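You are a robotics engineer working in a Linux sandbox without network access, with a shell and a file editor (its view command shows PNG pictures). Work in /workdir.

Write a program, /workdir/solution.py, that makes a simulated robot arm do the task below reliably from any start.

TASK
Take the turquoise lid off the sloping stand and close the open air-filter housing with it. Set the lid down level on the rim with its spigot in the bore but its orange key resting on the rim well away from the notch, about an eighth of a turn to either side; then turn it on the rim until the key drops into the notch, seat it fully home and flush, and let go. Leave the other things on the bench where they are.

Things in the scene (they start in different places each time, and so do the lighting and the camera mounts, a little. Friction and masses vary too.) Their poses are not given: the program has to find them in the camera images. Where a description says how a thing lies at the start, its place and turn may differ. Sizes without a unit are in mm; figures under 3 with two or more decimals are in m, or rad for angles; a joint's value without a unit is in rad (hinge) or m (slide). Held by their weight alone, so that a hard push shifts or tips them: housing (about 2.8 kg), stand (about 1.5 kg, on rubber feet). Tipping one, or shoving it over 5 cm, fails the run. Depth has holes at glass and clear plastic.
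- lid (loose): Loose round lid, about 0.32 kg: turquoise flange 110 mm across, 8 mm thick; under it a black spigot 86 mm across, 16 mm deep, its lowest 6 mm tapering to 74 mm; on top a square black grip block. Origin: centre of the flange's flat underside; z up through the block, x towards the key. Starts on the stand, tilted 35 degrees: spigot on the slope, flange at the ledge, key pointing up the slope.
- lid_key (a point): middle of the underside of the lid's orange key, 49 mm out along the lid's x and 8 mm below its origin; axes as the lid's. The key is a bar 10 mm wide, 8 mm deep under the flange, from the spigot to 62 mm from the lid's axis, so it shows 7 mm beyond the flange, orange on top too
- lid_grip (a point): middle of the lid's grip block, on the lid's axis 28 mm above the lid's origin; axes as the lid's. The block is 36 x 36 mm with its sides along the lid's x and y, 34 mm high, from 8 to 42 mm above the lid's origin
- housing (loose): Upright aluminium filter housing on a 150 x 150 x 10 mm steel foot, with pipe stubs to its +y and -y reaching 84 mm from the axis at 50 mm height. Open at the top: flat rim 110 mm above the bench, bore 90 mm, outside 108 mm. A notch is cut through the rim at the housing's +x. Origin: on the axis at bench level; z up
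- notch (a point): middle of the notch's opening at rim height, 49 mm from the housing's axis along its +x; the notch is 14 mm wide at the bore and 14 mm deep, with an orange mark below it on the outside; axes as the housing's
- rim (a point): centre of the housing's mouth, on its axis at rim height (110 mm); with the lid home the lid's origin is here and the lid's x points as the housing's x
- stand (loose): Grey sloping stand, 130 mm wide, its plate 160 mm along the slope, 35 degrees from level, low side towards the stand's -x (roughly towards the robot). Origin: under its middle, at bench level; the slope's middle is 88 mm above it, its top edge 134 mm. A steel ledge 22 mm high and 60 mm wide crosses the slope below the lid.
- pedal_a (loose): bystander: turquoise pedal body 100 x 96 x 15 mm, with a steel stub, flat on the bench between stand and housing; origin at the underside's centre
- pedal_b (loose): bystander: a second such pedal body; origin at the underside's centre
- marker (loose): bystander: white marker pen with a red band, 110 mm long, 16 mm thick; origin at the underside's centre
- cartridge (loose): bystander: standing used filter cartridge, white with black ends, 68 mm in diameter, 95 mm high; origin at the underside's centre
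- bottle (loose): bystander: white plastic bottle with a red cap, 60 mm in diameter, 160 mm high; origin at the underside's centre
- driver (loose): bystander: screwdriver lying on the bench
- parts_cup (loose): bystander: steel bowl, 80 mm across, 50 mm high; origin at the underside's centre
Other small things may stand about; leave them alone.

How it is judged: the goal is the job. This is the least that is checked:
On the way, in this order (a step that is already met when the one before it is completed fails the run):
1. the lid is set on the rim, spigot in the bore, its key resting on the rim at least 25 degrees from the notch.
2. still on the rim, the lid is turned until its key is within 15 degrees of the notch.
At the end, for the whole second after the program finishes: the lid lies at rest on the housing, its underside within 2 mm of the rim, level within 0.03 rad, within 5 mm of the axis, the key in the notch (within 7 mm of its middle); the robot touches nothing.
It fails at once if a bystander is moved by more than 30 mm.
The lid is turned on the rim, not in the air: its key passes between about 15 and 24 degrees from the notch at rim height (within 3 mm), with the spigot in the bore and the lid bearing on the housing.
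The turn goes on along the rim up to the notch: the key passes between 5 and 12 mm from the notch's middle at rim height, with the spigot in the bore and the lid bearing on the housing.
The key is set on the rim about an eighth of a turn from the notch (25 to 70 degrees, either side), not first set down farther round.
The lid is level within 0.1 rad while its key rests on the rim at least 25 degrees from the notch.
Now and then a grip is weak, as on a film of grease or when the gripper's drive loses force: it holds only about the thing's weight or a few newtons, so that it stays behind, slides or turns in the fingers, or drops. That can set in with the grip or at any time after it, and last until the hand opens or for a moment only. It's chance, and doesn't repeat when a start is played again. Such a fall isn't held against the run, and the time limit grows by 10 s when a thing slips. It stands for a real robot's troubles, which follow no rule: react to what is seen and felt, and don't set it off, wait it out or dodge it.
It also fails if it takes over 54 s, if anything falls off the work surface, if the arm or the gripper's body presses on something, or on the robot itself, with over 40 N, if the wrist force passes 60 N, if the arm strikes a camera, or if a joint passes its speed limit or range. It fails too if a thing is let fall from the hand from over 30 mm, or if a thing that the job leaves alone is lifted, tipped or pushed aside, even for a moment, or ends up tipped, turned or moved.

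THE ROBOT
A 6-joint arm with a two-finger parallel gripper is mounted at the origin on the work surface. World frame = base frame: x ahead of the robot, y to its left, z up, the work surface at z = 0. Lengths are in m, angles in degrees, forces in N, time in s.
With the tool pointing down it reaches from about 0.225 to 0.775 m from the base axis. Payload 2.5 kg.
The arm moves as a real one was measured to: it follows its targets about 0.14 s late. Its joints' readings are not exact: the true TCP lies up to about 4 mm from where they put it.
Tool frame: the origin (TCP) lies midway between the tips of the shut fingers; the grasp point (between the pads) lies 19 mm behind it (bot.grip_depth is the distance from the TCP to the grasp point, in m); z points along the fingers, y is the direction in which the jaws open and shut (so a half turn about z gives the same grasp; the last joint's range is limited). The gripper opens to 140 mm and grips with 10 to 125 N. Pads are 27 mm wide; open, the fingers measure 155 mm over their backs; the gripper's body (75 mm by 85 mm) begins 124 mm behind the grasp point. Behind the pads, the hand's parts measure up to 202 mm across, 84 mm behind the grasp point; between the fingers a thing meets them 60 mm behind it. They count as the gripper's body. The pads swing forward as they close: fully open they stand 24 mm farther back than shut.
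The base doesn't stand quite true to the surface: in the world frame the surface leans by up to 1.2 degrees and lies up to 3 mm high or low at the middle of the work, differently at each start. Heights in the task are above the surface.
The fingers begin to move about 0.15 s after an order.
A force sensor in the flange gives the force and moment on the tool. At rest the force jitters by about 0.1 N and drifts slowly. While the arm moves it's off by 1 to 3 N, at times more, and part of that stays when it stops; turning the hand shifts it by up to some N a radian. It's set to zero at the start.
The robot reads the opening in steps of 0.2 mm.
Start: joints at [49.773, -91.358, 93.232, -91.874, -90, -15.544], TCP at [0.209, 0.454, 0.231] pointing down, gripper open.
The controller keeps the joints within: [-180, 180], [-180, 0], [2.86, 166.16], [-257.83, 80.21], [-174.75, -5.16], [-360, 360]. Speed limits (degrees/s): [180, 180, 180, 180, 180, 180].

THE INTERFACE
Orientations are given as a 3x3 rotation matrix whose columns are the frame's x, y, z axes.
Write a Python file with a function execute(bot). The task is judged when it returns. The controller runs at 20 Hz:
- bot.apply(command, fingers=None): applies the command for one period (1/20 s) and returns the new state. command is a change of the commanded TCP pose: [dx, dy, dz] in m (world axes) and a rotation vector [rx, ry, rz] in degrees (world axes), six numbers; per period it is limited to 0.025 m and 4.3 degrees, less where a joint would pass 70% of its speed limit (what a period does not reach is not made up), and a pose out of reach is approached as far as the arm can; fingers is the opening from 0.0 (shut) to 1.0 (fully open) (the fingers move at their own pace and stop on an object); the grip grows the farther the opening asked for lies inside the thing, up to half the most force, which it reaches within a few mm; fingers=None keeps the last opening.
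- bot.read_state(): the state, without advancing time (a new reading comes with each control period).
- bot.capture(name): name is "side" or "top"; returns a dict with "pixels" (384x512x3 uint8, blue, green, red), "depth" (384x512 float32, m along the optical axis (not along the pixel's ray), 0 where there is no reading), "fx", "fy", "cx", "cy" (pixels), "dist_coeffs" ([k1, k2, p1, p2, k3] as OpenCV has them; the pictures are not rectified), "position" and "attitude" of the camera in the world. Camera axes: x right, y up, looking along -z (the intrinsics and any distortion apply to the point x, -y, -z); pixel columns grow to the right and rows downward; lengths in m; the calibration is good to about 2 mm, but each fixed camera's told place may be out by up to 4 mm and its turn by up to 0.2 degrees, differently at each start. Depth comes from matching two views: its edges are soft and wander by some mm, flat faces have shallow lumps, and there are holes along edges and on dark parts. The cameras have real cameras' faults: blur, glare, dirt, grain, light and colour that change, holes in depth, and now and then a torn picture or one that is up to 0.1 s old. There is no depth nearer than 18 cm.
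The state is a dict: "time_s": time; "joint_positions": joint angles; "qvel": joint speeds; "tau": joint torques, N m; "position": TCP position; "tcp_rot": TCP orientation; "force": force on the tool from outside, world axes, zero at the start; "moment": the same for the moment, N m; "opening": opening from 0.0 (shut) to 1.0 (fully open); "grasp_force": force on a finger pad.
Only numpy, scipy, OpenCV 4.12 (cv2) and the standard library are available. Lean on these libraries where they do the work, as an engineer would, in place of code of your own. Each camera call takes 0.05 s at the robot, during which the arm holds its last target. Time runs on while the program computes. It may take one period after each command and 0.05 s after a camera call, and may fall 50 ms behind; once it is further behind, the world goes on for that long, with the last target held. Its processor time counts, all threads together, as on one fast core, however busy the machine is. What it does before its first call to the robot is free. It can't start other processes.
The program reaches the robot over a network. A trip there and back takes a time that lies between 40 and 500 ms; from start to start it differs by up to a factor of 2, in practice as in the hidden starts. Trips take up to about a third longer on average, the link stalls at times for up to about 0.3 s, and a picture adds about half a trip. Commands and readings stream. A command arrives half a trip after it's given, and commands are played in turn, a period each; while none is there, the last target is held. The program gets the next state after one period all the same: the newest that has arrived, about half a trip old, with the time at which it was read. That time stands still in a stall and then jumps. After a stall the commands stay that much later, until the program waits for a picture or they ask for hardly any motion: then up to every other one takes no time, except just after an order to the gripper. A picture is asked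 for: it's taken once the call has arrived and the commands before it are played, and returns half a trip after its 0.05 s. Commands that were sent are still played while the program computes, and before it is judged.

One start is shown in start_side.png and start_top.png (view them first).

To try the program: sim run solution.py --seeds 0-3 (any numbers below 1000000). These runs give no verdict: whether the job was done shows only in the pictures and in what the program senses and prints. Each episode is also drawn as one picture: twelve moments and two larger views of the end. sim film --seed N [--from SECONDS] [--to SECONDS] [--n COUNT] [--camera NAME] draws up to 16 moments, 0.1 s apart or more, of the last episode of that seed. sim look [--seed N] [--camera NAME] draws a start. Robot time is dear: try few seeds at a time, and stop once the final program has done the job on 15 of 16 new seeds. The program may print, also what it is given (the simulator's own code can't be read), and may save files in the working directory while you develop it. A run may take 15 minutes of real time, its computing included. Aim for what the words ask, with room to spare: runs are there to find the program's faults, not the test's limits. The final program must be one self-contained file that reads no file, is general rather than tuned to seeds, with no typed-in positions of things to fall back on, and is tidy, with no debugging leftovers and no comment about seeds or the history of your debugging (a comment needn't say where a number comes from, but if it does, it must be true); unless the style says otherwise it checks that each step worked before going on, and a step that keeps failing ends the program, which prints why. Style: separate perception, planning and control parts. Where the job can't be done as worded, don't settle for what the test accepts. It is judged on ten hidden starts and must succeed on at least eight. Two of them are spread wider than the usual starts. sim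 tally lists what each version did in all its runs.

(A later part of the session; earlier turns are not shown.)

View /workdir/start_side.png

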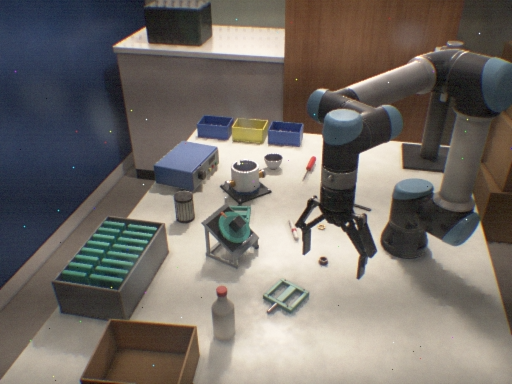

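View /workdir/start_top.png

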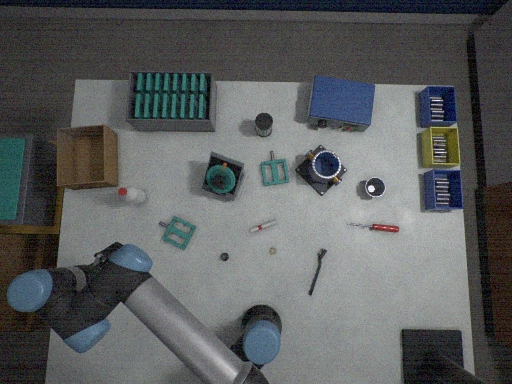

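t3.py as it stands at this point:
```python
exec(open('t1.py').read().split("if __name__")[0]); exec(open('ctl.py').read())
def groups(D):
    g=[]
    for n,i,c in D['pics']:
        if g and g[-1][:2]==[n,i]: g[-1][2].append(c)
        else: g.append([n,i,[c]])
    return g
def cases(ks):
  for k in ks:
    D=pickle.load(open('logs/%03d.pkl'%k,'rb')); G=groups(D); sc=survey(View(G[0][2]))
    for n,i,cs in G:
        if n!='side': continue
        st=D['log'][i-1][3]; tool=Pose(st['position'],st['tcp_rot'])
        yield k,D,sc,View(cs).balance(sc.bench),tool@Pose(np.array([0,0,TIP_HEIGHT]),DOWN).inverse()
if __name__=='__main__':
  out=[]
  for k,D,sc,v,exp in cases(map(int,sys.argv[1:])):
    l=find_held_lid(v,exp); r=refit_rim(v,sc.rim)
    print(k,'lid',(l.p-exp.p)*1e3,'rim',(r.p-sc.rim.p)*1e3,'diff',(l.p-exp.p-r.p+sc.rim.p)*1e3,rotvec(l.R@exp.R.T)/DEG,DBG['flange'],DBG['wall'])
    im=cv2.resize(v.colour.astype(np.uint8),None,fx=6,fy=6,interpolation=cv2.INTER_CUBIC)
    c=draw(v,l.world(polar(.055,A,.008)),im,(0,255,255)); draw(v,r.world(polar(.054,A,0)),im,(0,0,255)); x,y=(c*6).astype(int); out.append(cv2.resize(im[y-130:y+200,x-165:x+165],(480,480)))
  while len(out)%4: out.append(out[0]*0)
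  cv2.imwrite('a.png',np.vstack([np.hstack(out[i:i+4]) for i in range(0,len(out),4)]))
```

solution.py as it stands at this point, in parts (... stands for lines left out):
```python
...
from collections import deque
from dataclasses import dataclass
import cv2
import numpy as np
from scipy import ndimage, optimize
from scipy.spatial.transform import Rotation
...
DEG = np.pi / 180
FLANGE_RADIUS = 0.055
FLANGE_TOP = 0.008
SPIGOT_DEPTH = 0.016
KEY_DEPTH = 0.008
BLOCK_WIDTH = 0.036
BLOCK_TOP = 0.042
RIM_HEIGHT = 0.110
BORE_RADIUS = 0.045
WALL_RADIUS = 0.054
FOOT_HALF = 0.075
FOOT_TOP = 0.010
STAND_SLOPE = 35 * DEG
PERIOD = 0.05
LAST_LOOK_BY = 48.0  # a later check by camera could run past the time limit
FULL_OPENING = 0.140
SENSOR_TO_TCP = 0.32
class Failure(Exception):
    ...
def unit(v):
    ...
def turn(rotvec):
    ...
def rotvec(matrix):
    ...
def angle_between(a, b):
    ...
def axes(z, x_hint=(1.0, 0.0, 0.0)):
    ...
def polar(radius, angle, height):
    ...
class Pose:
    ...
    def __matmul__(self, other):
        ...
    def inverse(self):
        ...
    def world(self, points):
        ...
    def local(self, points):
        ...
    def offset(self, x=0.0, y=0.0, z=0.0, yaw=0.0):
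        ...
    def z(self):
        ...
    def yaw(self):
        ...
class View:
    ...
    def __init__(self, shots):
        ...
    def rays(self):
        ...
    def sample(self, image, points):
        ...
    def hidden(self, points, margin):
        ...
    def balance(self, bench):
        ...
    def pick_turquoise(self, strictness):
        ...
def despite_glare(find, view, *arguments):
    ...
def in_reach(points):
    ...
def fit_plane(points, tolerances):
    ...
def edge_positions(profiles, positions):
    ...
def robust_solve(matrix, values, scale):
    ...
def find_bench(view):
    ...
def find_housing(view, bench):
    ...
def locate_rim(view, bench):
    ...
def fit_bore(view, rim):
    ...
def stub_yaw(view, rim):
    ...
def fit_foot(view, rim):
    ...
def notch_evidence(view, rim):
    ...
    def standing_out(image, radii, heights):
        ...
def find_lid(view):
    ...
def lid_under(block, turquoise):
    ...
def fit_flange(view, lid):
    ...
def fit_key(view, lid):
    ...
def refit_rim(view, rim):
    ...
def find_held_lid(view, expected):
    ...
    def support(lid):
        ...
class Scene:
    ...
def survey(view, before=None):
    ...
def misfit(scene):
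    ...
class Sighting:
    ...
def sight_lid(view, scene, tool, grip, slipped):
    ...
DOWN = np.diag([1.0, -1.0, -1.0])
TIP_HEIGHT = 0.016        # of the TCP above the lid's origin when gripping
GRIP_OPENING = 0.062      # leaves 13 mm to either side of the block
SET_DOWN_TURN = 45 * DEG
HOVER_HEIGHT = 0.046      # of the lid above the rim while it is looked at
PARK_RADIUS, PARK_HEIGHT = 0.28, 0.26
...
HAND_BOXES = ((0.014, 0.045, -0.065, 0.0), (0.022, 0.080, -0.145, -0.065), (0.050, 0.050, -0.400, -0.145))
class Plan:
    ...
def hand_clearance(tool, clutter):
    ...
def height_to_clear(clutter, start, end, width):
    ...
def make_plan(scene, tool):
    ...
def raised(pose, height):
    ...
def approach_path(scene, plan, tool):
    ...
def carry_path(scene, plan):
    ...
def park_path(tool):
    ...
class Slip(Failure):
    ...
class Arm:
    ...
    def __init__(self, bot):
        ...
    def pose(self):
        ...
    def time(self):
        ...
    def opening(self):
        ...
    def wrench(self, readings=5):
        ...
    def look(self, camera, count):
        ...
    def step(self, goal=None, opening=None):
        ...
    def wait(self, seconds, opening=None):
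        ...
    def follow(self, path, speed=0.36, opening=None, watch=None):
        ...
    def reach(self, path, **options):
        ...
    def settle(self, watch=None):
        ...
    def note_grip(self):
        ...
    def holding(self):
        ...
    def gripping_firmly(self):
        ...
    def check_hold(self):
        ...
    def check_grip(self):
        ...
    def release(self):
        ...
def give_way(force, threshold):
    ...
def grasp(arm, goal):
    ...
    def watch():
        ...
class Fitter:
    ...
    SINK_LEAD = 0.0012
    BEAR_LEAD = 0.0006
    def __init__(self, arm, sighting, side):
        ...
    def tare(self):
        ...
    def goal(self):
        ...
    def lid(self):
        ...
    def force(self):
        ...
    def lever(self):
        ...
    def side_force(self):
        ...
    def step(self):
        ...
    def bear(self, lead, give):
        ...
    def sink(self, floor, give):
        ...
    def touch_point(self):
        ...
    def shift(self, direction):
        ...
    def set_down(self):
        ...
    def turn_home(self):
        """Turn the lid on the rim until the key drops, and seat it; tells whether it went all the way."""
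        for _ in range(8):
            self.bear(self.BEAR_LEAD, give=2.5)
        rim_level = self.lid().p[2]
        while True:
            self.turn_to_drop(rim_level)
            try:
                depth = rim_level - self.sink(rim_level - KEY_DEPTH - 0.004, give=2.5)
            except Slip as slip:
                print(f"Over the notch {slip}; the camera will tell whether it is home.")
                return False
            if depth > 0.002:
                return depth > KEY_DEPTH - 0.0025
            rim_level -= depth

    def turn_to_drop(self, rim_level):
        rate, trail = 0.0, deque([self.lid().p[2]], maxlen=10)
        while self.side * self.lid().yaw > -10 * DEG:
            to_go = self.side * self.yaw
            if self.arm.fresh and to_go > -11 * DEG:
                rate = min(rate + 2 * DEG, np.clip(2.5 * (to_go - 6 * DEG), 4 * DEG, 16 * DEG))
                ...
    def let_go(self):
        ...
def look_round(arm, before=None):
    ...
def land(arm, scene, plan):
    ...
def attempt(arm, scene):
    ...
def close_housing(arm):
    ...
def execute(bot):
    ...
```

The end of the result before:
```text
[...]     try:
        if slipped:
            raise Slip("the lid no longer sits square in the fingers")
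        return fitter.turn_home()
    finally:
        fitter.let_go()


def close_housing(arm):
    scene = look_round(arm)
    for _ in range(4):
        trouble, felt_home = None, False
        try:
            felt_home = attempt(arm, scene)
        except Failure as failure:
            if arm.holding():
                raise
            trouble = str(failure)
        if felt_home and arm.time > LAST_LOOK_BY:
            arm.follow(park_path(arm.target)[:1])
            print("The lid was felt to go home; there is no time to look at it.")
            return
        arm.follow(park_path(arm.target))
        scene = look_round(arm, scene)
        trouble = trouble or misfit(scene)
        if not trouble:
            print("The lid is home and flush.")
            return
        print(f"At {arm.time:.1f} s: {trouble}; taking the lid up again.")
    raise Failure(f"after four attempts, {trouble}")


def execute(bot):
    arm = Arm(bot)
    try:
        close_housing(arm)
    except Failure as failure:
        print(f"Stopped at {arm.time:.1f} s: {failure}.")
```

```bash
cd /workdir; cat > kin.py <<'E'
import pickle,numpy as np
from solution import *
def fk(q,P):
    d1,a2,a3,d4,d5,d6=P; T=np.diag([-1.,-1,1,1]); pts=[]
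    for th,d,a,al in zip(q,(d1,0,0,d4,d5,d6),(0,a2,a3,0,0,0),np.array([1,0,0,1,-1,0])*np.pi/2):
        c,s,ca,sa=np.cos(th),np.sin(th),np.cos(al),np.sin(al)
        T=T@np.array([[c,-s*ca,s*sa,a*c],[s,c*ca,-c*sa,a*s],[0,sa,ca,d],[0,0,0,1]]); pts.append(T[:3,3])
    return T,pts
L=[l[3] for k in(17,20,15) for l in pickle.load(open('logs/%03d.pkl'%k,'rb'))['log'][::15]]
f=optimize.least_squares(lambda P:np.ravel([fk(s['joint_positions']*DEG,P)[0][:3,3]-s['position'] for s in L]),[.089,-.425,-.392,.109,.095,.4]); P=f.x
Rt=fk(L[0]['joint_positions']*DEG,P)[0][:3,:3].T@L[0]['tcp_rot']; print(P.round(4),abs(f.fun).max())
def err(q,g):
    T=fk(q,P)[0]; return np.r_[g.p-T[:3,3],rotvec(g.R@(T[:3,:3]@Rt).T)]
def ik(q,g):
    for _ in range(3):
        e=err(q,g); J=np.array([(e-err(q+1e-5*v,g))/1e-5 for v in np.eye(6)]).T; q=q+np.linalg.solve(J.T@J+1e-6*np.eye(6),J.T@e)
    return q
class B:
    def __init__(s): s.q=L[0]['joint_positions']*DEG; s.g=Pose(L[0]['position'],L[0]['tcp_rot']); s.t=0; s.Q=[s.q]; s.e=0
    def read_state(s): return dict(position=s.g.p,tcp_rot=s.g.R,force=np.zeros(3),moment=np.zeros(3),time_s=s.t,opening=.4,grasp_force=0,qvel=np.zeros(6))
    def apply(s,c,fingers=None):
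        s.g=Pose(s.g.p+c[:3],turn(c[3:]*DEG)@s.g.R); s.q=ik(s.q,s.g); s.Q.append(s.q); s.e=max(s.e,np.abs(err(s.q,s.g)).max()); s.t+=.05; return s.read_state()
g=np.mgrid[.1:.8:.01,-.6:.6:.01].reshape(2,-1).T; cl=np.c_[g,0*g[:,0]]
np.set_printoptions(precision=0,suppress=True,linewidth=200)
for r,az,dy,rh,hy in[(.45,10,-28,.59,-29),(.40,20,0,.73,60),(.40,-20,0,.4,-60),(.37,20,0,.4,70),(.37,-25,30,.4,0),(.40,35,-50,.7,0),(.40,-35,50,.7,0),(.74,30,-45,.4,80),(.74,-30,45,.74,-80)]:
    R=turn([0,0,(az+dy)*DEG])@turn([0,-35*DEG,0]); lid=Pose(polar(r,az*DEG,.101),R); rim=Pose(polar(rh,-np.sign(az)*30*DEG,.11),turn([0,0,hy*DEG]))
    sc=Scene(Pose(np.zeros(3),np.eye(3)),rim,lid,np.vstack([cl,np.tile(lid.p+[.07,0,.033],(5,1))]),True); b=B(); arm=Arm(b); pl=make_plan(sc,arm.target)
    arm.follow(approach_path(sc,pl,arm.target)); arm.follow([lid@pl.grip],speed=.09); arm.follow(carry_path(sc,pl),speed=.3); arm.follow([rim@pl.grip],speed=.05); arm.follow(park_path(arm.target))
    Q=np.array(b.Q)/DEG; print(r,az,dy,'min',Q.min(0),'max',Q.max(0),'speed',abs(np.diff(Q,axis=0)).max(0)*20,'err %.4f'%b.e, 'wrist r %.3f'%min(np.hypot(*fk(q,P)[1][4][:2]) for q in b.Q))
E
OMP_NUM_THREADS=1 python3 kin.py
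```

```text
[ 0.163  -0.425  -0.392   0.134   0.1     0.3439] 4.014792318041138e-11
0.45 10 -28 min [ -59. -124.   84. -157. -103.  -59.] max [ 50. -77. 145. -77. -90.  19.] speed [31. 48. 56. 77. 20. 53.] err 0.0000 wrist r 0.265
0.4 20 0 min [ -59. -156.   55. -128.  -90. -119.] max [ 50. -57. 153. -77. -62. -14.] speed [97. 64. 56. 53. 46. 55.] err 0.0000 wrist r 0.162
0.4 -20 0 min [ -76. -159.   93. -128.  -94.  -53.] max [ 50. -91. 153. -77. -62.  70.] speed [120.  64.  56.  53.  46.  66.] err 0.0000 wrist r 0.151
0.37 20 0 min [ -86. -177.   93. -112.  -91. -129.] max [ 50. -91. 153. -35. -54. -14.] speed [293.  85.  85. 375.  62. 358.] err 0.0409 wrist r 0.134
0.37 -25 30 min [-118. -168.   93. -106.  -91. -143.] max [ 50. -91. 145. -30. -55.  10.] speed [922. 164. 159. 691. 131. 958.] err 0.0404 wrist r 0.134
0.4 35 -50 min [ -59. -124.   63. -143. -120.  -59.] max [ 50. -62. 142. -77. -90.  55.] speed [44. 48. 44. 60. 48. 47.] err 0.0000 wrist r 0.280
0.4 -35 50 min [ -97. -156.   63. -100.  -90. -123.] max [ 50. -62. 136. -56. -57.  19.] speed [205.  61.  44. 104.  54. 189.] err 0.0000 wrist r 0.147
0.74 30 -45 min [ -59. -124.   59. -147. -115. -139.] max [ 50. -60. 119. -77. -90.  43.] speed [38. 31. 63. 81. 40. 59.] err 0.0000 wrist r 0.280
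0.74 -30 45 min [ -59. -124.   53. -131.  -90.  -76.] max [ 50. -56. 123. -77. -56. 100.] speed [67. 48. 61. 57. 52. 47.] err 0.0000 wrist r 0.280
```

```bash
cd /workdir; sed -n 368,630p solution.py; grep -n DBG solution.py; awk 'length>115' solution.py
```

```bash
cd /workdir; sim run solution.py --seeds 200-207 | grep -v 'printed'
```

```text
        cos, sin = outward[:, 0], outward[:, 1]
        edge_rows = np.column_stack([cos, sin, -slant, -slant * FLANGE_RADIUS * sin,
                                     slant * FLANGE_RADIUS * cos, stretch]) / stretch[:, None]

        trust = 0.25  # of a depth point, against a point of the outline
        change = robust_solve(np.vstack([edge_rows[good], trust * depth_rows]),
                              np.r_[edge[good], trust * (z[top] - FLANGE_TOP)], 0.001)
        lid = lid @ Pose(change[:3], turn([*change[3:5], 0]))
    return lid


def fit_key(view, lid):
    """Turn a lid pose so that its x points at the orange key."""
    angles = np.arange(360) * DEG
    grid = polar(np.linspace(0.045, 0.060, 6)[:, None], angles, FLANGE_TOP)
    ring = ndimage.gaussian_filter1d(view.sample(view.orange, lid.world(grid)).mean(0), 2, mode="wrap")
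    window = np.arange(-12, 13) + ring.argmax()
    weight = np.clip(ring.take(window, mode="wrap") - (ring.max() + np.median(ring)) / 2, 0, None)
    if ring.max() < np.median(ring) + 0.1:
        raise Failure("the lid's key is not to be seen")
    return lid.offset(yaw=weight @ window / weight.sum() * DEG)


def refit_rim(view, rim):
    """The rim as a camera at the side places it: by the housing's wall and the bench around it."""
    points = view.points[view.valid & ~view.is_turquoise]
    points = points[np.linalg.norm(points - rim.p, axis=1) < 0.25]
    for reach in (0.016, 0.008, 0.006):
        x, y, z = rim.local(points).T
        radius, height = np.hypot(x, y), z + RIM_HEIGHT
        eye = rim.local(view.eye)
        facing = (x * eye[0] + y * eye[1]) / (radius * np.hypot(eye[0], eye[1]))
        wall = (np.abs(radius - WALL_RADIUS) < reach) & (height > 0.03) & (height < 0.095) & (facing > 0.5)
        ground = (radius > 0.11) & (np.abs(height) < reach)
        if wall.sum() < 60 or ground.sum() < 200:
            raise Failure("too little of the housing is to be seen from the side")
        dx, dy = robust_solve(np.column_stack([x, y])[wall] / radius[wall, None],
                              radius[wall] - WALL_RADIUS, 0.003)
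        rim = rim.offset(dx, dy, np.median(height[ground]))
    return rim


def find_held_lid(view, expected):
    """Pose of the lid in the fingers, which may have slid and swung about its y axis."""
    points = view.points[view.is_turquoise]
    points = points[np.linalg.norm(points - expected.p, axis=1) < 0.1]
    pivot = expected.offset(z=0.03)

    def support(lid):
        x, y, z = lid.local(points).T
        return np.sum((np.hypot(x, y) < FLANGE_RADIUS + 0.005) * np.exp(-((z - FLANGE_TOP) / 0.005) ** 2))

    guesses = [(pivot @ Pose(np.zeros(3), turn([0, swing, 0]))).offset(z=-0.03 - slide)
               for swing in np.arange(-48, 49, 6) * DEG for slide in np.arange(-0.018, 0.028, 0.003)]
    return fit_flange(view, max(guesses, key=support))


@dataclass
class Scene:
    bench: Pose
    rim: Pose
    lid: Pose
    clutter: np.ndarray  # points of the bench and all that stands on it, except the lid
    sure: bool           # of which side the notch is on


def survey(view, before=None):
    """Everything the planner needs, from above; the housing is followed from an earlier scene."""
    bench = before.bench if before else find_bench(view)
    view.balance(bench)
    rim, sure = (fit_foot(view, before.rim), True) if before else find_housing(view, bench)
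    lid = despite_glare(find_lid, view)

    # A lid that seems to lie level or on the stand's slope does so exactly.
    for resting in (0.0, STAND_SLOPE):
        excess = angle_between(lid.z, bench.z) - resting
        if 0 < abs(excess) < 2 * DEG:
            lid = Pose(lid.p, turn(-excess * unit(np.cross(bench.z, lid.z))) @ lid.R)

    points = view.points[view.valid & (view.points[..., 2] > -0.03) & (view.points[..., 2] < 0.2)]
    x, y, z = lid.local(points).T
    on_lid = (np.hypot(x, y) < FLANGE_RADIUS + 0.01) & (z > -SPIGOT_DEPTH) & (z < BLOCK_TOP + 0.01)
    return Scene(bench, rim, lid, points[~on_lid], sure)


def misfit(scene):
    """What is wrong with how the lid lies, or None if it is home."""
    lid = scene.rim.inverse() @ scene.lid
    tilt = angle_between(scene.lid.z, scene.rim.z)
    if np.hypot(*lid.p[:2]) > 0.006 or lid.p[2] < -0.006:
        return "the lid is not on the housing"
    if lid.p[2] + FLANGE_RADIUS * tilt > 0.005:
        return "the lid is not flush with the rim"
    if abs(lid.yaw) > 10 * DEG:
        return "the key is not in the notch"
    return None


@dataclass
class Sighting:
    grip: Pose   # the tool in the lid's frame
    rim: Pose
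    swung: bool  # whether the lid has turned in the fingers
    seen: bool   # if not, grip and rim are only as planned


def sight_lid(view, scene, tool, grip, slipped):
    """Correct the grip and the rim by what the side camera sees of lid and housing together."""
    view.balance(scene.bench)
    rim, expected = scene.rim, tool @ grip.inverse()
    seen_rim, seen_lid = refit_rim(view, rim), despite_glare(find_held_lid, view, expected)
    error = seen_lid.p - (seen_rim.p - rim.p) - expected.p
    towards = unit(np.cross(np.cross(rim.z, view.eye - rim.p), rim.z))
    error -= 0.25 * (error @ towards) * towards  # distance from the camera is the least certain

    # From the side the flange looks tipped a little towards the camera, and its tilt is rough.
    jaws = tool.R[:, 1]
    false_tilt = 3 * DEG * np.cross(rim.z, towards)
    swing = (rotvec(seen_lid.R @ expected.R.T) - false_tilt) @ jaws
    swung = abs(swing) > (2.5 if slipped else 6.0) * DEG

    # The jaws centre the block, so an error along them lies in where the rim was thought to be.
    along_jaws = (error @ jaws) * jaws
    lid = Pose(expected.p + error - along_jaws, turn(swung * swing * jaws) @ expected.R)
    return Sighting(lid.inverse() @ tool, Pose(rim.p - along_jaws, rim.R), swung, seen=True)


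# ------------------------------------------------------------------ planning

DOWN = np.diag([1.0, -1.0, -1.0])
TIP_HEIGHT = 0.016        # of the TCP above the lid's origin when gripping
GRIP_OPENING = 0.062      # leaves 13 mm to either side of the block
SET_DOWN_TURN = 45 * DEG
HOVER_HEIGHT = 0.046      # of the lid above the rim while it is looked at
PARK_RADIUS, PARK_HEIGHT = 0.28, 0.26

# Boxes round fingers, knuckles and body in the tool frame: half x, half y, lowest and highest z.
HAND_BOXES = ((0.014, 0.045, -0.065, 0.0), (0.022, 0.080, -0.145, -0.065), (0.050, 0.050, -0.400, -0.145))


@dataclass
class Plan:
    grip: Pose           # the tool in the lid's frame
    side: float          # which way round from the notch the key is set down, +1 or -1
    carry_height: float  # of the lid's origin


def hand_clearance(tool, clutter):
    points = tool.local(clutter[np.linalg.norm(clutter - tool.p, axis=1) < 0.3])
    gaps = []
    for half_x, half_y, low, high in HAND_BOXES:
        outside = np.abs(points - [0, 0, (low + high) / 2]) - [half_x, half_y, (high - low) / 2]
        gaps.append(np.linalg.norm(np.clip(outside, 0, None), axis=1))
    return np.sort(np.min(gaps, 0))[3]  # a few stray depth points do not count


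def height_to_clear(clutter, start, end, width):
    """Top of what stands within the width of the way from start to end."""
    way = (end - start)[:2]
    offsets = clutter[:, :2] - start[:2]
    share = np.clip(offsets @ way / max(way @ way, 1e-9), 0, 1)
    near = np.linalg.norm(offsets - share[:, None] * way, axis=1) < width
    return np.sort(clutter[near, 2])[-3]


def make_plan(scene, tool):
    """Choose among the four grips and the two sides of the notch: room first, then little turning."""
    lid, rim = scene.lid, scene.rim
    if angle_between(lid.z, scene.bench.z) > 55 * DEG:
        raise Failure("the lid leans too steeply to be gripped")
    options = []
    for quarter in range(4):
        grip = Pose(np.array([0, 0, TIP_HEIGHT]), turn([0, 0, quarter * np.pi / 2]) @ DOWN)
        room = min(hand_clearance(lid @ grip, scene.clutter), 0.012)
        for side in (1.0, -1.0):
            yaws = [tool.yaw, (lid @ grip).yaw, (rim.offset(yaw=side * SET_DOWN_TURN) @ grip).yaw]
            turning = np.abs(np.diff(yaws)).sum() + 0.5 * abs(yaws[-1])
            jaws_along_key = quarter % 2  # on the stand these would close against the ledge
            options.append((turning + 3 * jaws_along_key - 1000 * room, room, grip, side))
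    _, room, grip, side = min(options, key=lambda option: option[0])
    if room < 0.002:
        raise Failure("there is no room for the fingers round the lid's block")
    top = height_to_clear(scene.clutter, lid.p, rim.p, FLANGE_RADIUS + 0.04)
    return Plan(grip, side, max(top + SPIGOT_DEPTH + 0.03, rim.p[2] + HOVER_HEIGHT))


def raised(pose, height):
    """The pose lifted straight up to at least the height."""
    return Pose(np.array([*pose.p[:2], max(pose.p[2], height)]), pose.R)


def approach_path(scene, plan, tool):
    """Tool poses that lead over everything to just above the block."""
    above = scene.lid.offset(z=0.055) @ plan.grip
    height = height_to_clear(scene.clutter, tool.p, above.p, 0.1) + 0.04
    return [raised(tool, height), raised(above, height), above]


def carry_path(scene, plan):
    """Tool poses that take the lid from where it lay to above the rim, level and turned."""
    hover = scene.rim.offset(z=HOVER_HEIGHT, yaw=plan.side * SET_DOWN_TURN)
    free = scene.lid.offset(z=0.04)
    level = Pose(free.p, axes(scene.bench.z, free.R[:, 0]))
    path = [free, raised(level, plan.carry_height), raised(hover, plan.carry_height), hover]
    return [lid @ plan.grip for lid in path]


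def park_path(tool):
    """Tool poses that back off and then leave the top camera a free view."""
    clear = raised(tool.offset(z=-0.045), 0.2)
    spot = np.array([*PARK_RADIUS * unit(tool.p[:2]), PARK_HEIGHT])
    return [tool.offset(z=-0.045), clear, Pose(spot, turn([0, 0, tool.yaw]) @ DOWN)]


# ------------------------------------------------------------------- control

class Slip(Failure):
    """The lid moved in the fingers or left them."""


class Arm:
    """Streams tool poses to the robot and keeps its latest readings."""

    def __init__(self, bot):
        self.bot = bot
        self.state = bot.read_state()
        self.target = self.pose
        self.fresh = True
        self.note_grip()
        self.forces = deque([np.r_[self.state["force"], self.state["moment"]]], maxlen=5)

    @property
    def pose(self):
        return Pose(np.array(self.state["position"]), np.array(self.state["tcp_rot"]))

    @property
    def time(self):
        return self.state["time_s"]

    @property
    def opening(self):
        return self.state["opening"] * FULL_OPENING

    def wrench(self, readings=5):
        """Force and moment, averaged over the latest readings."""
        return np.mean(list(self.forces)[-readings:], 0)

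    def look(self, camera, count):
        return [self.bot.capture(camera) for _ in range(count)]

    def step(self, goal=None, opening=None):
        goal = goal or self.target
        command = np.r_[goal.p - self.target.p, rotvec(goal.R @ self.target.R.T) / DEG]
        before = self.time
        self.state = self.bot.apply(command, fingers=None if opening is None else opening / FULL_OPENING)
        self.target = goal
        self.fresh = self.time > before
        if self.fresh:
            self.forces.append(np.r_[self.state["force"], self.state["moment"]])
        opening, squeeze = self.feel
        self.grip_changed |= abs(self.opening - opening) > 0.00033 or abs(self.state["grasp_force"] - squeeze) > 3.5

    def wait(self, seconds, opening=None):
        self.grip_changed |= abs(self.opening - opening) > 0.00033 or abs(self.state["grasp_force"] - squeeze) > 3.5
```

```text
seed 200: ran (29.66 s, 0.68 s of it while the program computed)
  peaks (forces smoothed over 0.04 s; joint_speed as a share of its limit): {'wrist_N': 16.4, 'joint_speed': 0.47}
    The lid is home and flush.
seed 201: ran (32.14 s, 0.35 s of it while the program computed)
  peaks (forces smoothed over 0.04 s; joint_speed as a share of its limit): {'wrist_N': 13.8, 'joint_speed': 0.45}
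    The lid is home and flush.
seed 202: ran (31.8 s, 0.53 s of it while the program computed)
  peaks (forces smoothed over 0.04 s; joint_speed as a share of its limit): {'wrist_N': 11.26, 'joint_speed': 0.43}
    The lid is home and flush.
seed 203: ran (29.81 s, 0.46 s of it while the program computed)
  peaks (forces smoothed over 0.04 s; joint_speed as a share of its limit): {'wrist_N': 16.82, 'joint_speed': 0.35}
    The lid is home and flush.
seed 204: ran (30.62 s, 0.28 s of it while the program computed)
  peaks (forces smoothed over 0.04 s; joint_speed as a share of its limit): {'wrist_N': 11.22, 'joint_speed': 0.4}
    The lid is home and flush.
seed 205: ran (29.67 s, 0.24 s of it while the program computed)
  peaks (forces smoothed over 0.04 s; joint_speed as a share of its limit): {'wrist_N': 19.46, 'joint_speed': 0.66}
    The lid is home and flush.
seed 206: ran (32.36 s, 0.33 s of it while the program computed)
  peaks (forces smoothed over 0.04 s; joint_speed as a share of its limit): {'wrist_N': 11.43, 'joint_speed': 0.4}
    The lid is home and flush.
seed 207: ran (29.97 s, 0.53 s of it while the program computed)
  peaks (forces smoothed over 0.04 s; joint_speed as a share of its limit): {'wrist_N': 13.01, 'joint_speed': 0.42}
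    The lid is home and flush.
seed 200 drawn, picture: /workdir/pics/film_86_200.png
seed 201 drawn, picture: /workdir/pics/film_86_201.png
seed 202 drawn, picture: /workdir/pics/film_86_202.png
seed 203 drawn, picture: /workdir/pics/film_86_203.png
seed 204 drawn, picture: /workdir/pics/film_86_204.png
seed 205 drawn, picture: /workdir/pics/film_86_205.png
seed 206 drawn, picture: /workdir/pics/film_86_206.png
seed 207 drawn, picture: /workdir/pics/film_86_207.png
8 run
```

```bash
cd /workdir; sim run solution.py --seeds 208-215 | grep -v 'printed\|drawn'; python3 - <<'E'
import cv2,glob,numpy as np
T=[]
for s in range(200,216):
    im=cv2.imread(sorted(glob.glob('pics/film_*_%d.png'%s))[-1]); h=im.shape[0]
    c=im[h-450+90:h-450+340,600+130:600+400]; c=cv2.resize(c,None,fx=1.8,fy=1.8,interpolation=cv2.INTER_CUBIC); cv2.putText(c,str(s),(5,20),0,.7,(0,255,255),2); T.append(c)
cv2.imwrite('a.png',np.vstack([np.hstack(T[i:i+4]) for i in range(0,16,4)]))
E
```

View /workdir/a.png

```text
seed 208: ran (29.8 s, 0.4 s of it while the program computed)
  peaks (forces smoothed over 0.04 s; joint_speed as a share of its limit): {'wrist_N': 15.01, 'joint_speed': 0.46}
    The lid is home and flush.
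seed 209: ran (29.52 s, 0.53 s of it while the program computed)
  peaks (forces smoothed over 0.04 s; joint_speed as a share of its limit): {'wrist_N': 14.85, 'joint_speed': 0.48}
    The lid is home and flush.
seed 210: ran (28.49 s, 0.28 s of it while the program computed)
  peaks (forces smoothed over 0.04 s; joint_speed as a share of its limit): {'wrist_N': 12.23, 'joint_speed': 0.47}
    The lid is home and flush.
seed 211: ran (30.67 s, 0.37 s of it while the program computed)
  peaks (forces smoothed over 0.04 s; joint_speed as a share of its limit): {'wrist_N': 16.49, 'joint_speed': 0.44}
    The lid is home and flush.
seed 212: ran (28.98 s, 0.31 s of it while the program computed)
  peaks (forces smoothed over 0.04 s; joint_speed as a share of its limit): {'wrist_N': 12.63, 'joint_speed': 0.38}
    The lid is home and flush.
seed 213: ran (29.43 s, 0.23 s of it while the program computed)
  peaks (forces smoothed over 0.04 s; joint_speed as a share of its limit): {'wrist_N': 10.22, 'joint_speed': 0.37}
    The lid is home and flush.
seed 214: ran (30.94 s, 0.15 s of it while the program computed)
  peaks (forces smoothed over 0.04 s; joint_speed as a share of its limit): {'wrist_N': 14.43, 'joint_speed': 0.45}
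    The lid is home and flush.
seed 215: ran (29.47 s, 0.27 s of it while the program computed)
  peaks (forces smoothed over 0.04 s; joint_speed as a share of its limit): {'wrist_N': 15.29, 'joint_speed': 0.54}
    The lid is home and flush.
8 run
```

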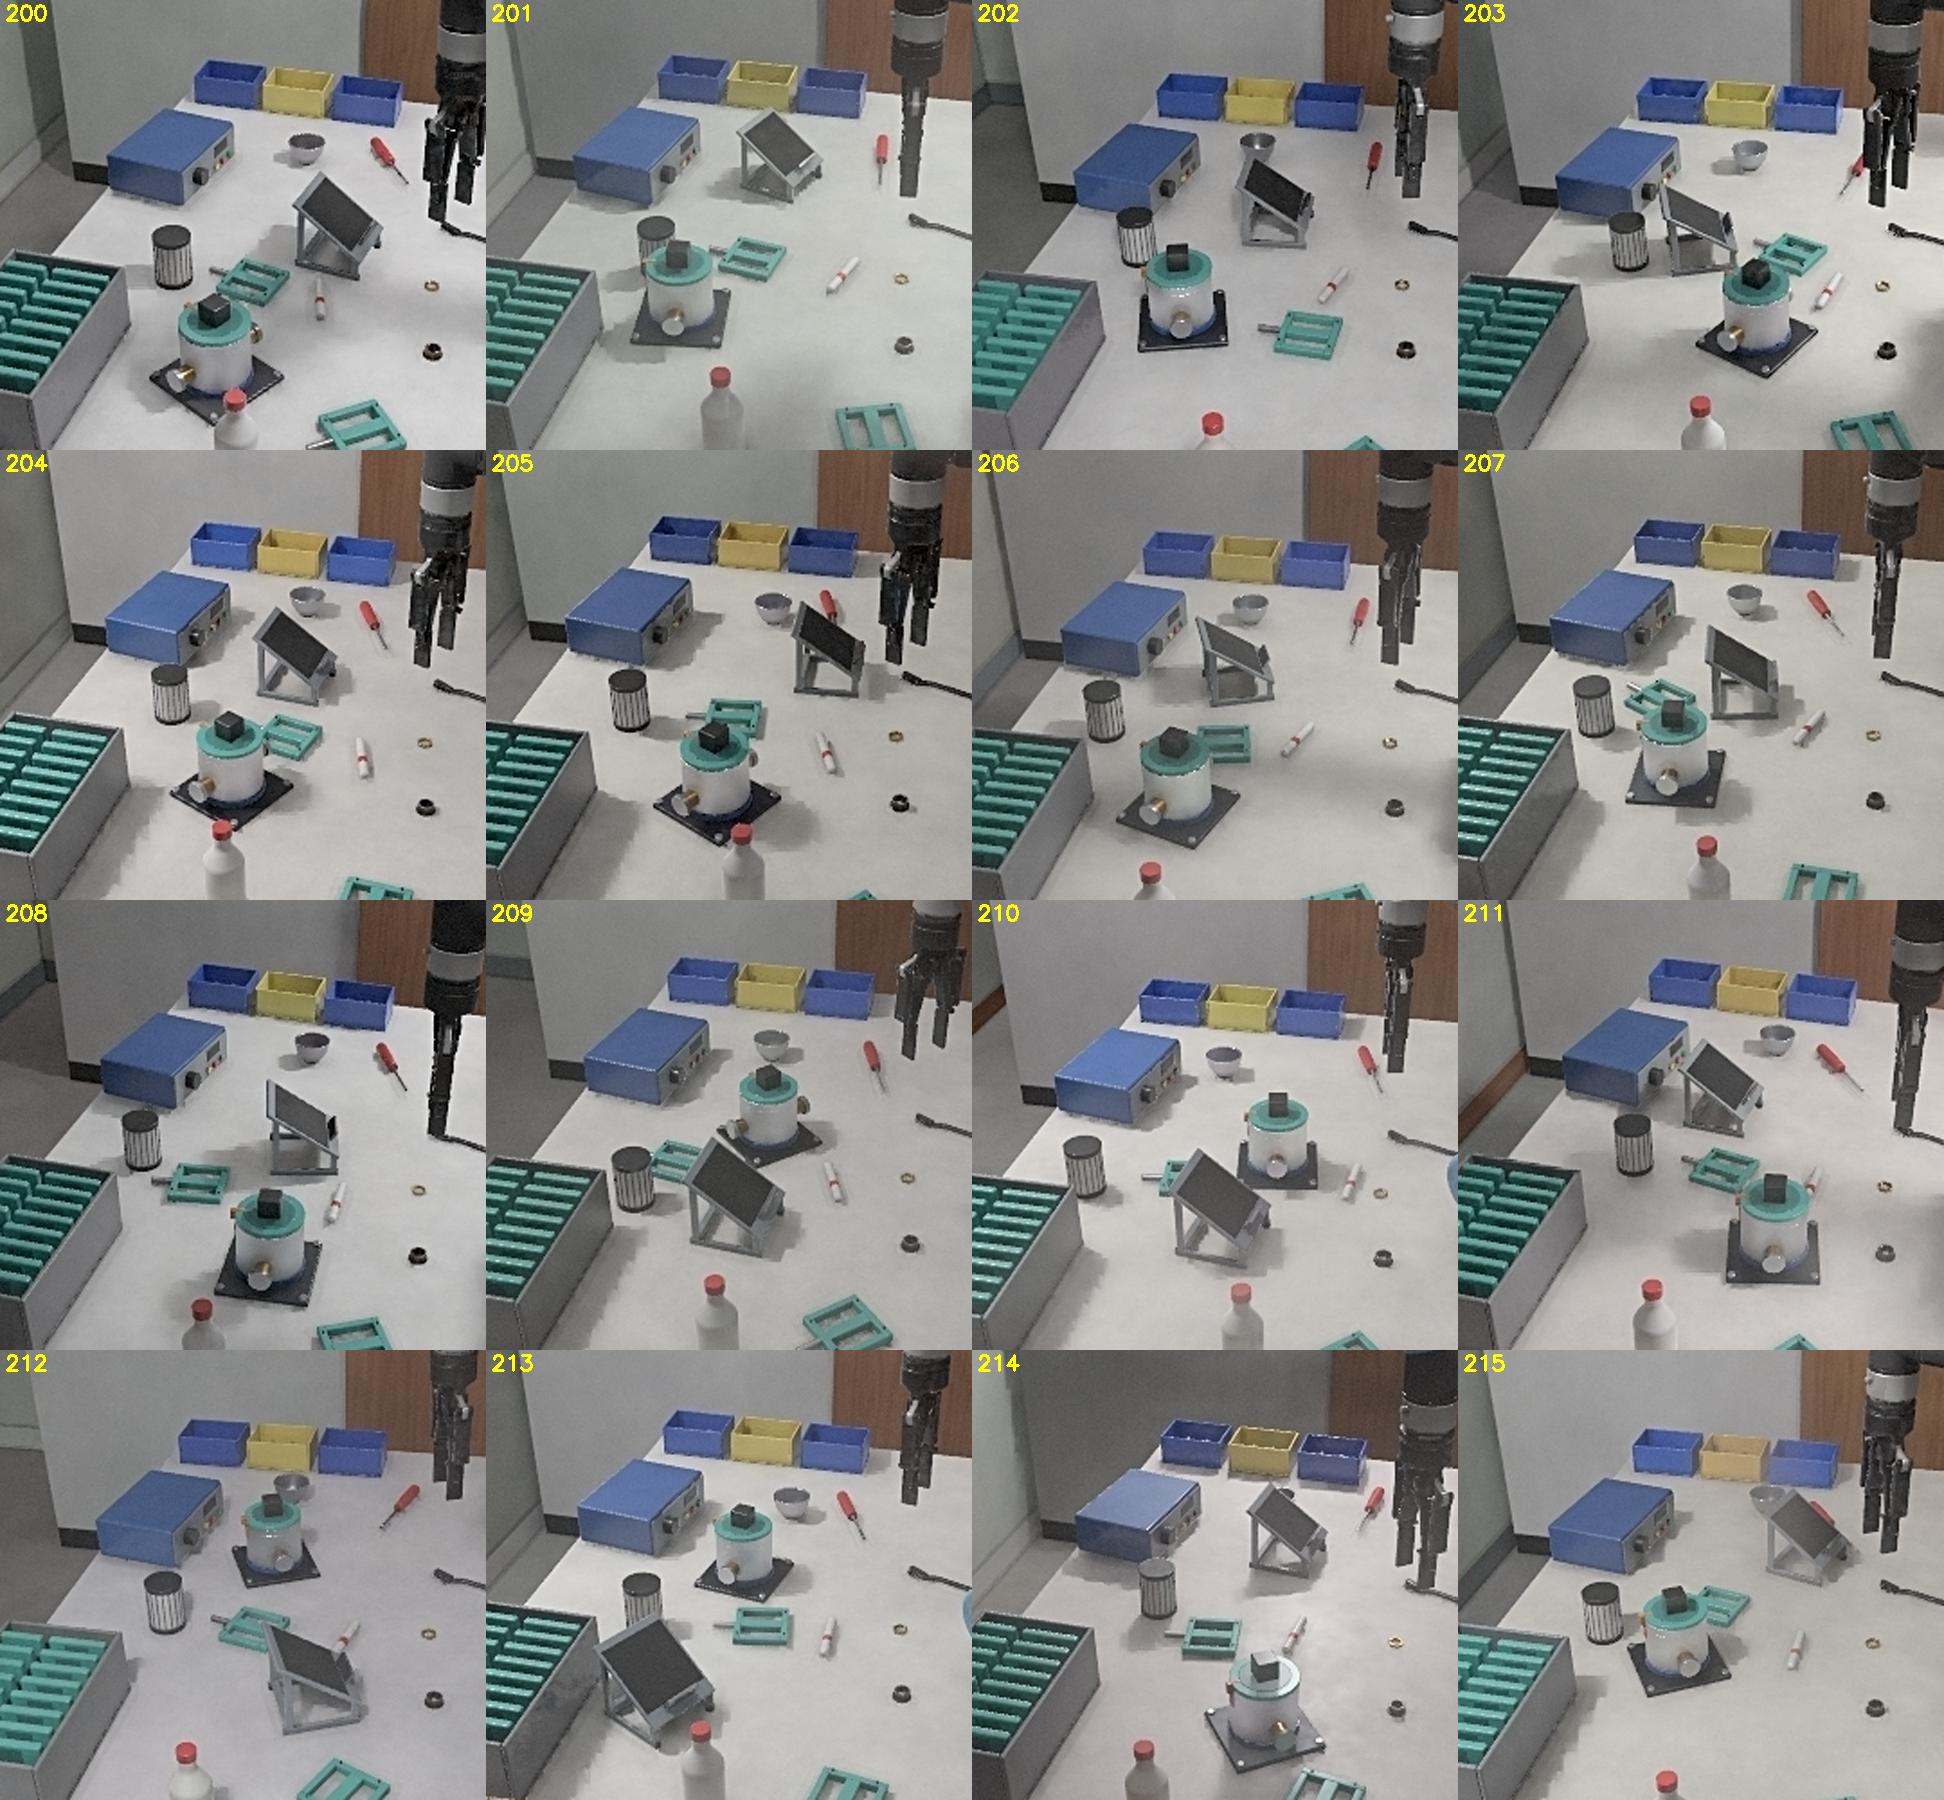

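```bash
cd /workdir; cat > t9.py <<'E'
exec(open('t3.py').read().split("if __name__=='__main__':\n  out=[]\n  for k,D")[0])
for k in (11,12,13,15,16,17,18,19,20,21):
    D=pickle.load(open('logs/%03d.pkl'%k,'rb')); G=[g for g in groups(D) if g[0]=='top']; a=survey(View(G[0][2])); r0=fit_foot(View(G[0][2]).balance(a.bench),a.rim); b=survey(View(G[-1][2]),a); L=D['log']
    f0=[l[3]['force'][2] for l in L if l[0].endswith('set_down/wait')][-3:]
    T=[l[3] for l in L if 'turn_to_drop' in l[0]]; y=np.array([(Pose(s['position'],s['tcp_rot']).yaw-a.rim.yaw)/DEG for s in T]); y=(y+90)%180-90
    F=np.array([s['force'][2] for s in T])-np.mean(f0); m=abs(y)>7.5
    print(k,'set down at %.0f'%y[0],'bearing N %.1f..%.1f'%(F[m].min(),F[m].max()),'housing moved mm %.1f'%(np.linalg.norm(b.rim.p-r0.p)*1e3))
E
OMP_NUM_THREADS=1 python3 t9.py; sim tally | tail -30
```

```text
11 set down at -45 bearing N 4.2..6.2 housing moved mm 0.0
12 set down at 45 bearing N 4.8..7.3 housing moved mm 0.0
13 set down at 45 bearing N 4.9..7.3 housing moved mm 0.1
15 set down at 45 bearing N 5.3..9.5 housing moved mm 0.1
16 set down at 45 bearing N 3.6..6.3 housing moved mm 0.1
17 set down at 45 bearing N 4.5..6.2 housing moved mm 0.0
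18 set down at 45 bearing N 4.9..7.1 housing moved mm 0.1
19 set down at 45 bearing N 6.5..9.5 housing moved mm 0.0
20 set down at 45 bearing N 6.0..10.6 housing moved mm 0.2
21 set down at 45 bearing N 4.2..5.9 housing moved mm 0.1
version 1, grab.py: 2 runs, on seeds 0-1; peak wrist force 0 N, highest fall 0 mm, largest shift of a thing to be left alone 0 mm
version 2, grab.py: 10 runs, on seeds 2-11; peak wrist force 0 N, highest fall 0 mm, largest shift of a thing to be left alone 0 mm
version 3, e1.py: 2 runs, on seeds 0-1; peak wrist force 13 N, highest fall 0 mm, largest shift of a thing to be left alone 0 mm
version 4, dev.py: 3 runs, on seeds 0-2; peak wrist force 14 N, highest fall 0 mm, largest shift of a thing to be left alone 0 mm
version 5, dev.py: 8 runs, on seeds 3-10; peak wrist force 15 N, highest fall 0 mm, largest shift of a thing to be left alone 0 mm
version 6, dev.py: 8 runs, on seeds 5,12-18; peak wrist force 19 N, highest fall 0 mm, largest shift of a thing to be left alone 0 mm
version 7, ia.py: 2 runs, on seeds 19-20; peak wrist force 16 N, highest fall 125 mm, largest shift of a thing to be left alone 265 mm
version 8, ib.py: 1 runs, on seeds 21; peak wrist force 11 N, highest fall 1 mm, largest shift of a thing to be left alone 0 mm
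version 9, ic.py: 1 runs, on seeds 22; peak wrist force 17 N, highest fall 1 mm, largest shift of a thing to be left alone 0 mm
version 10, id.py: 1 runs, on seeds 23; peak wrist force 15 N, highest fall 57 mm, largest shift of a thing to be left alone 5 mm
version 11, grab2.py: 40 runs, on seeds 100-139; peak wrist force 0 N, highest fall 0 mm, largest shift of a thing to be left alone 0 mm
version 12, solution.py as it stands: 16 runs, on seeds 200-215; peak wrist force 20 N, highest fall 0 mm, largest shift of a thing to be left alone 0 mm
```

```bash
cd /workdir; python3 - <<'E'
import pickle,cv2,numpy as np
rows=[]
for k in(19,20):
    P=pickle.load(open('logs/%03d.pkl'%k,'rb'))['pics']; seen={}
    for n,i,c in P:
        if n=='top': seen[i]=c['pixels']
    rows.append(np.hstack([cv2.resize(im[60:330,90:440],None,fx=1.8,fy=1.8) for im in seen.values()]))
cv2.imwrite('a.png',np.vstack(rows))
E
```

View /workdir/a.png

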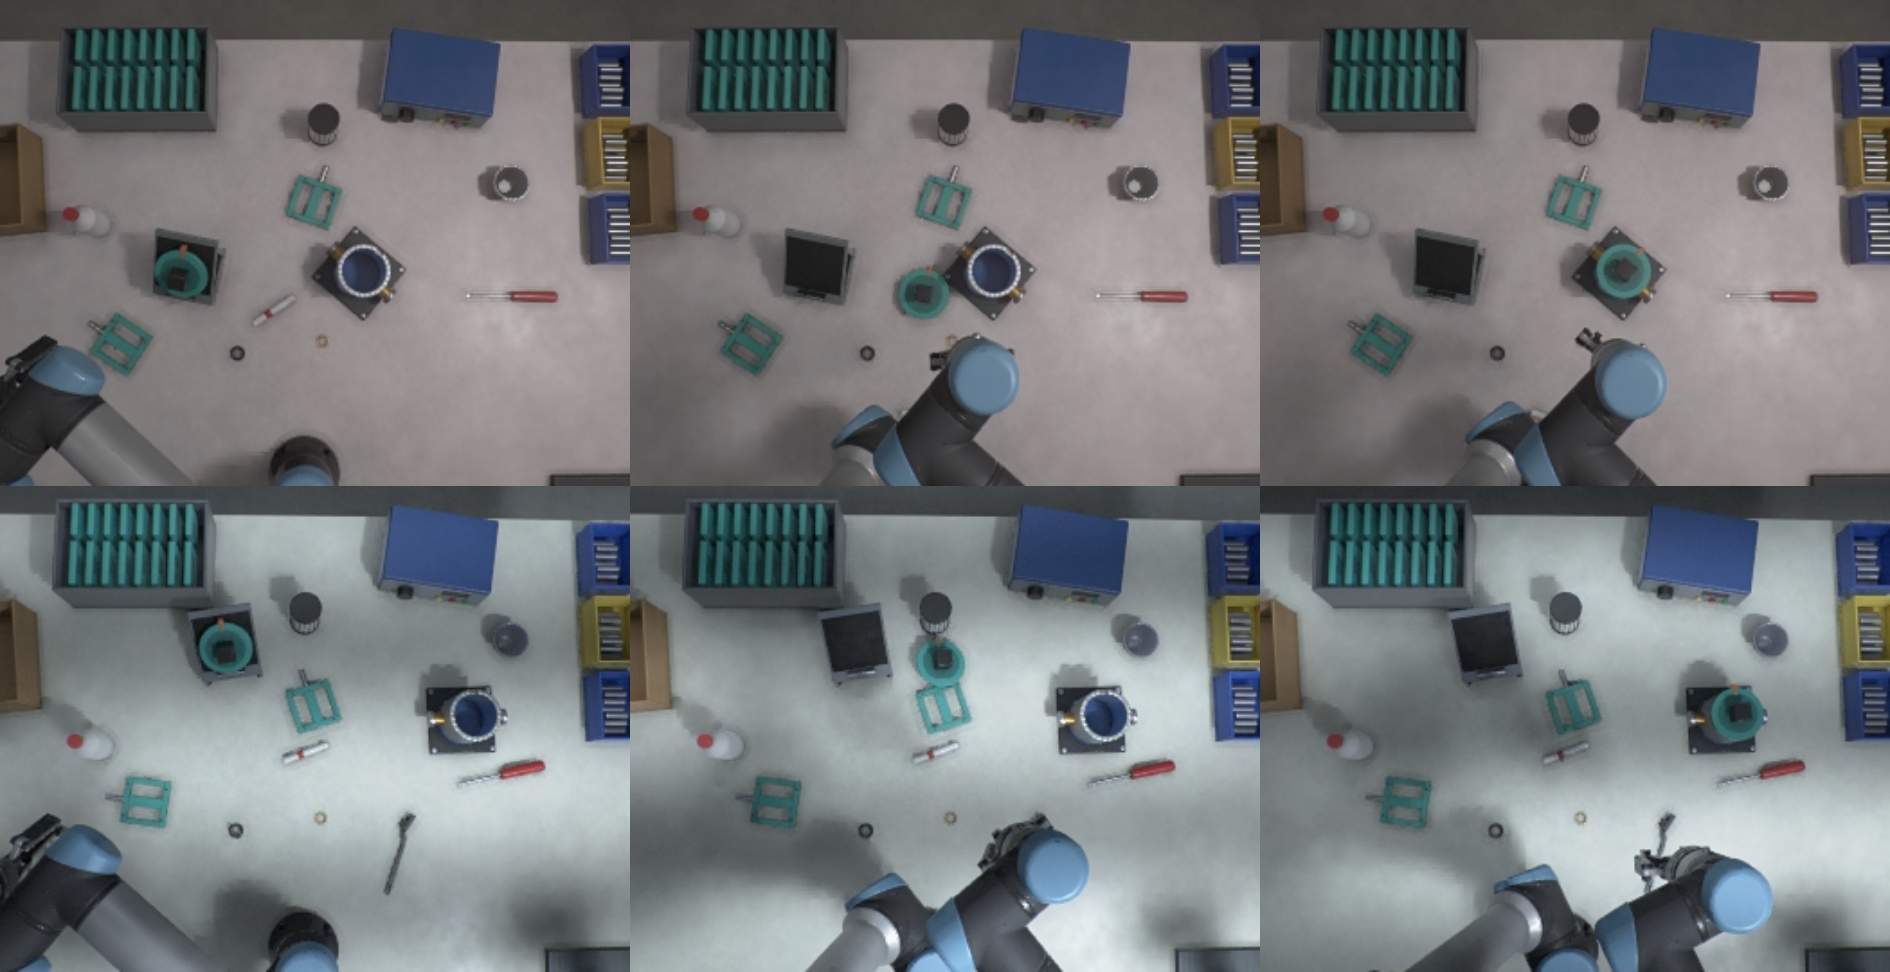

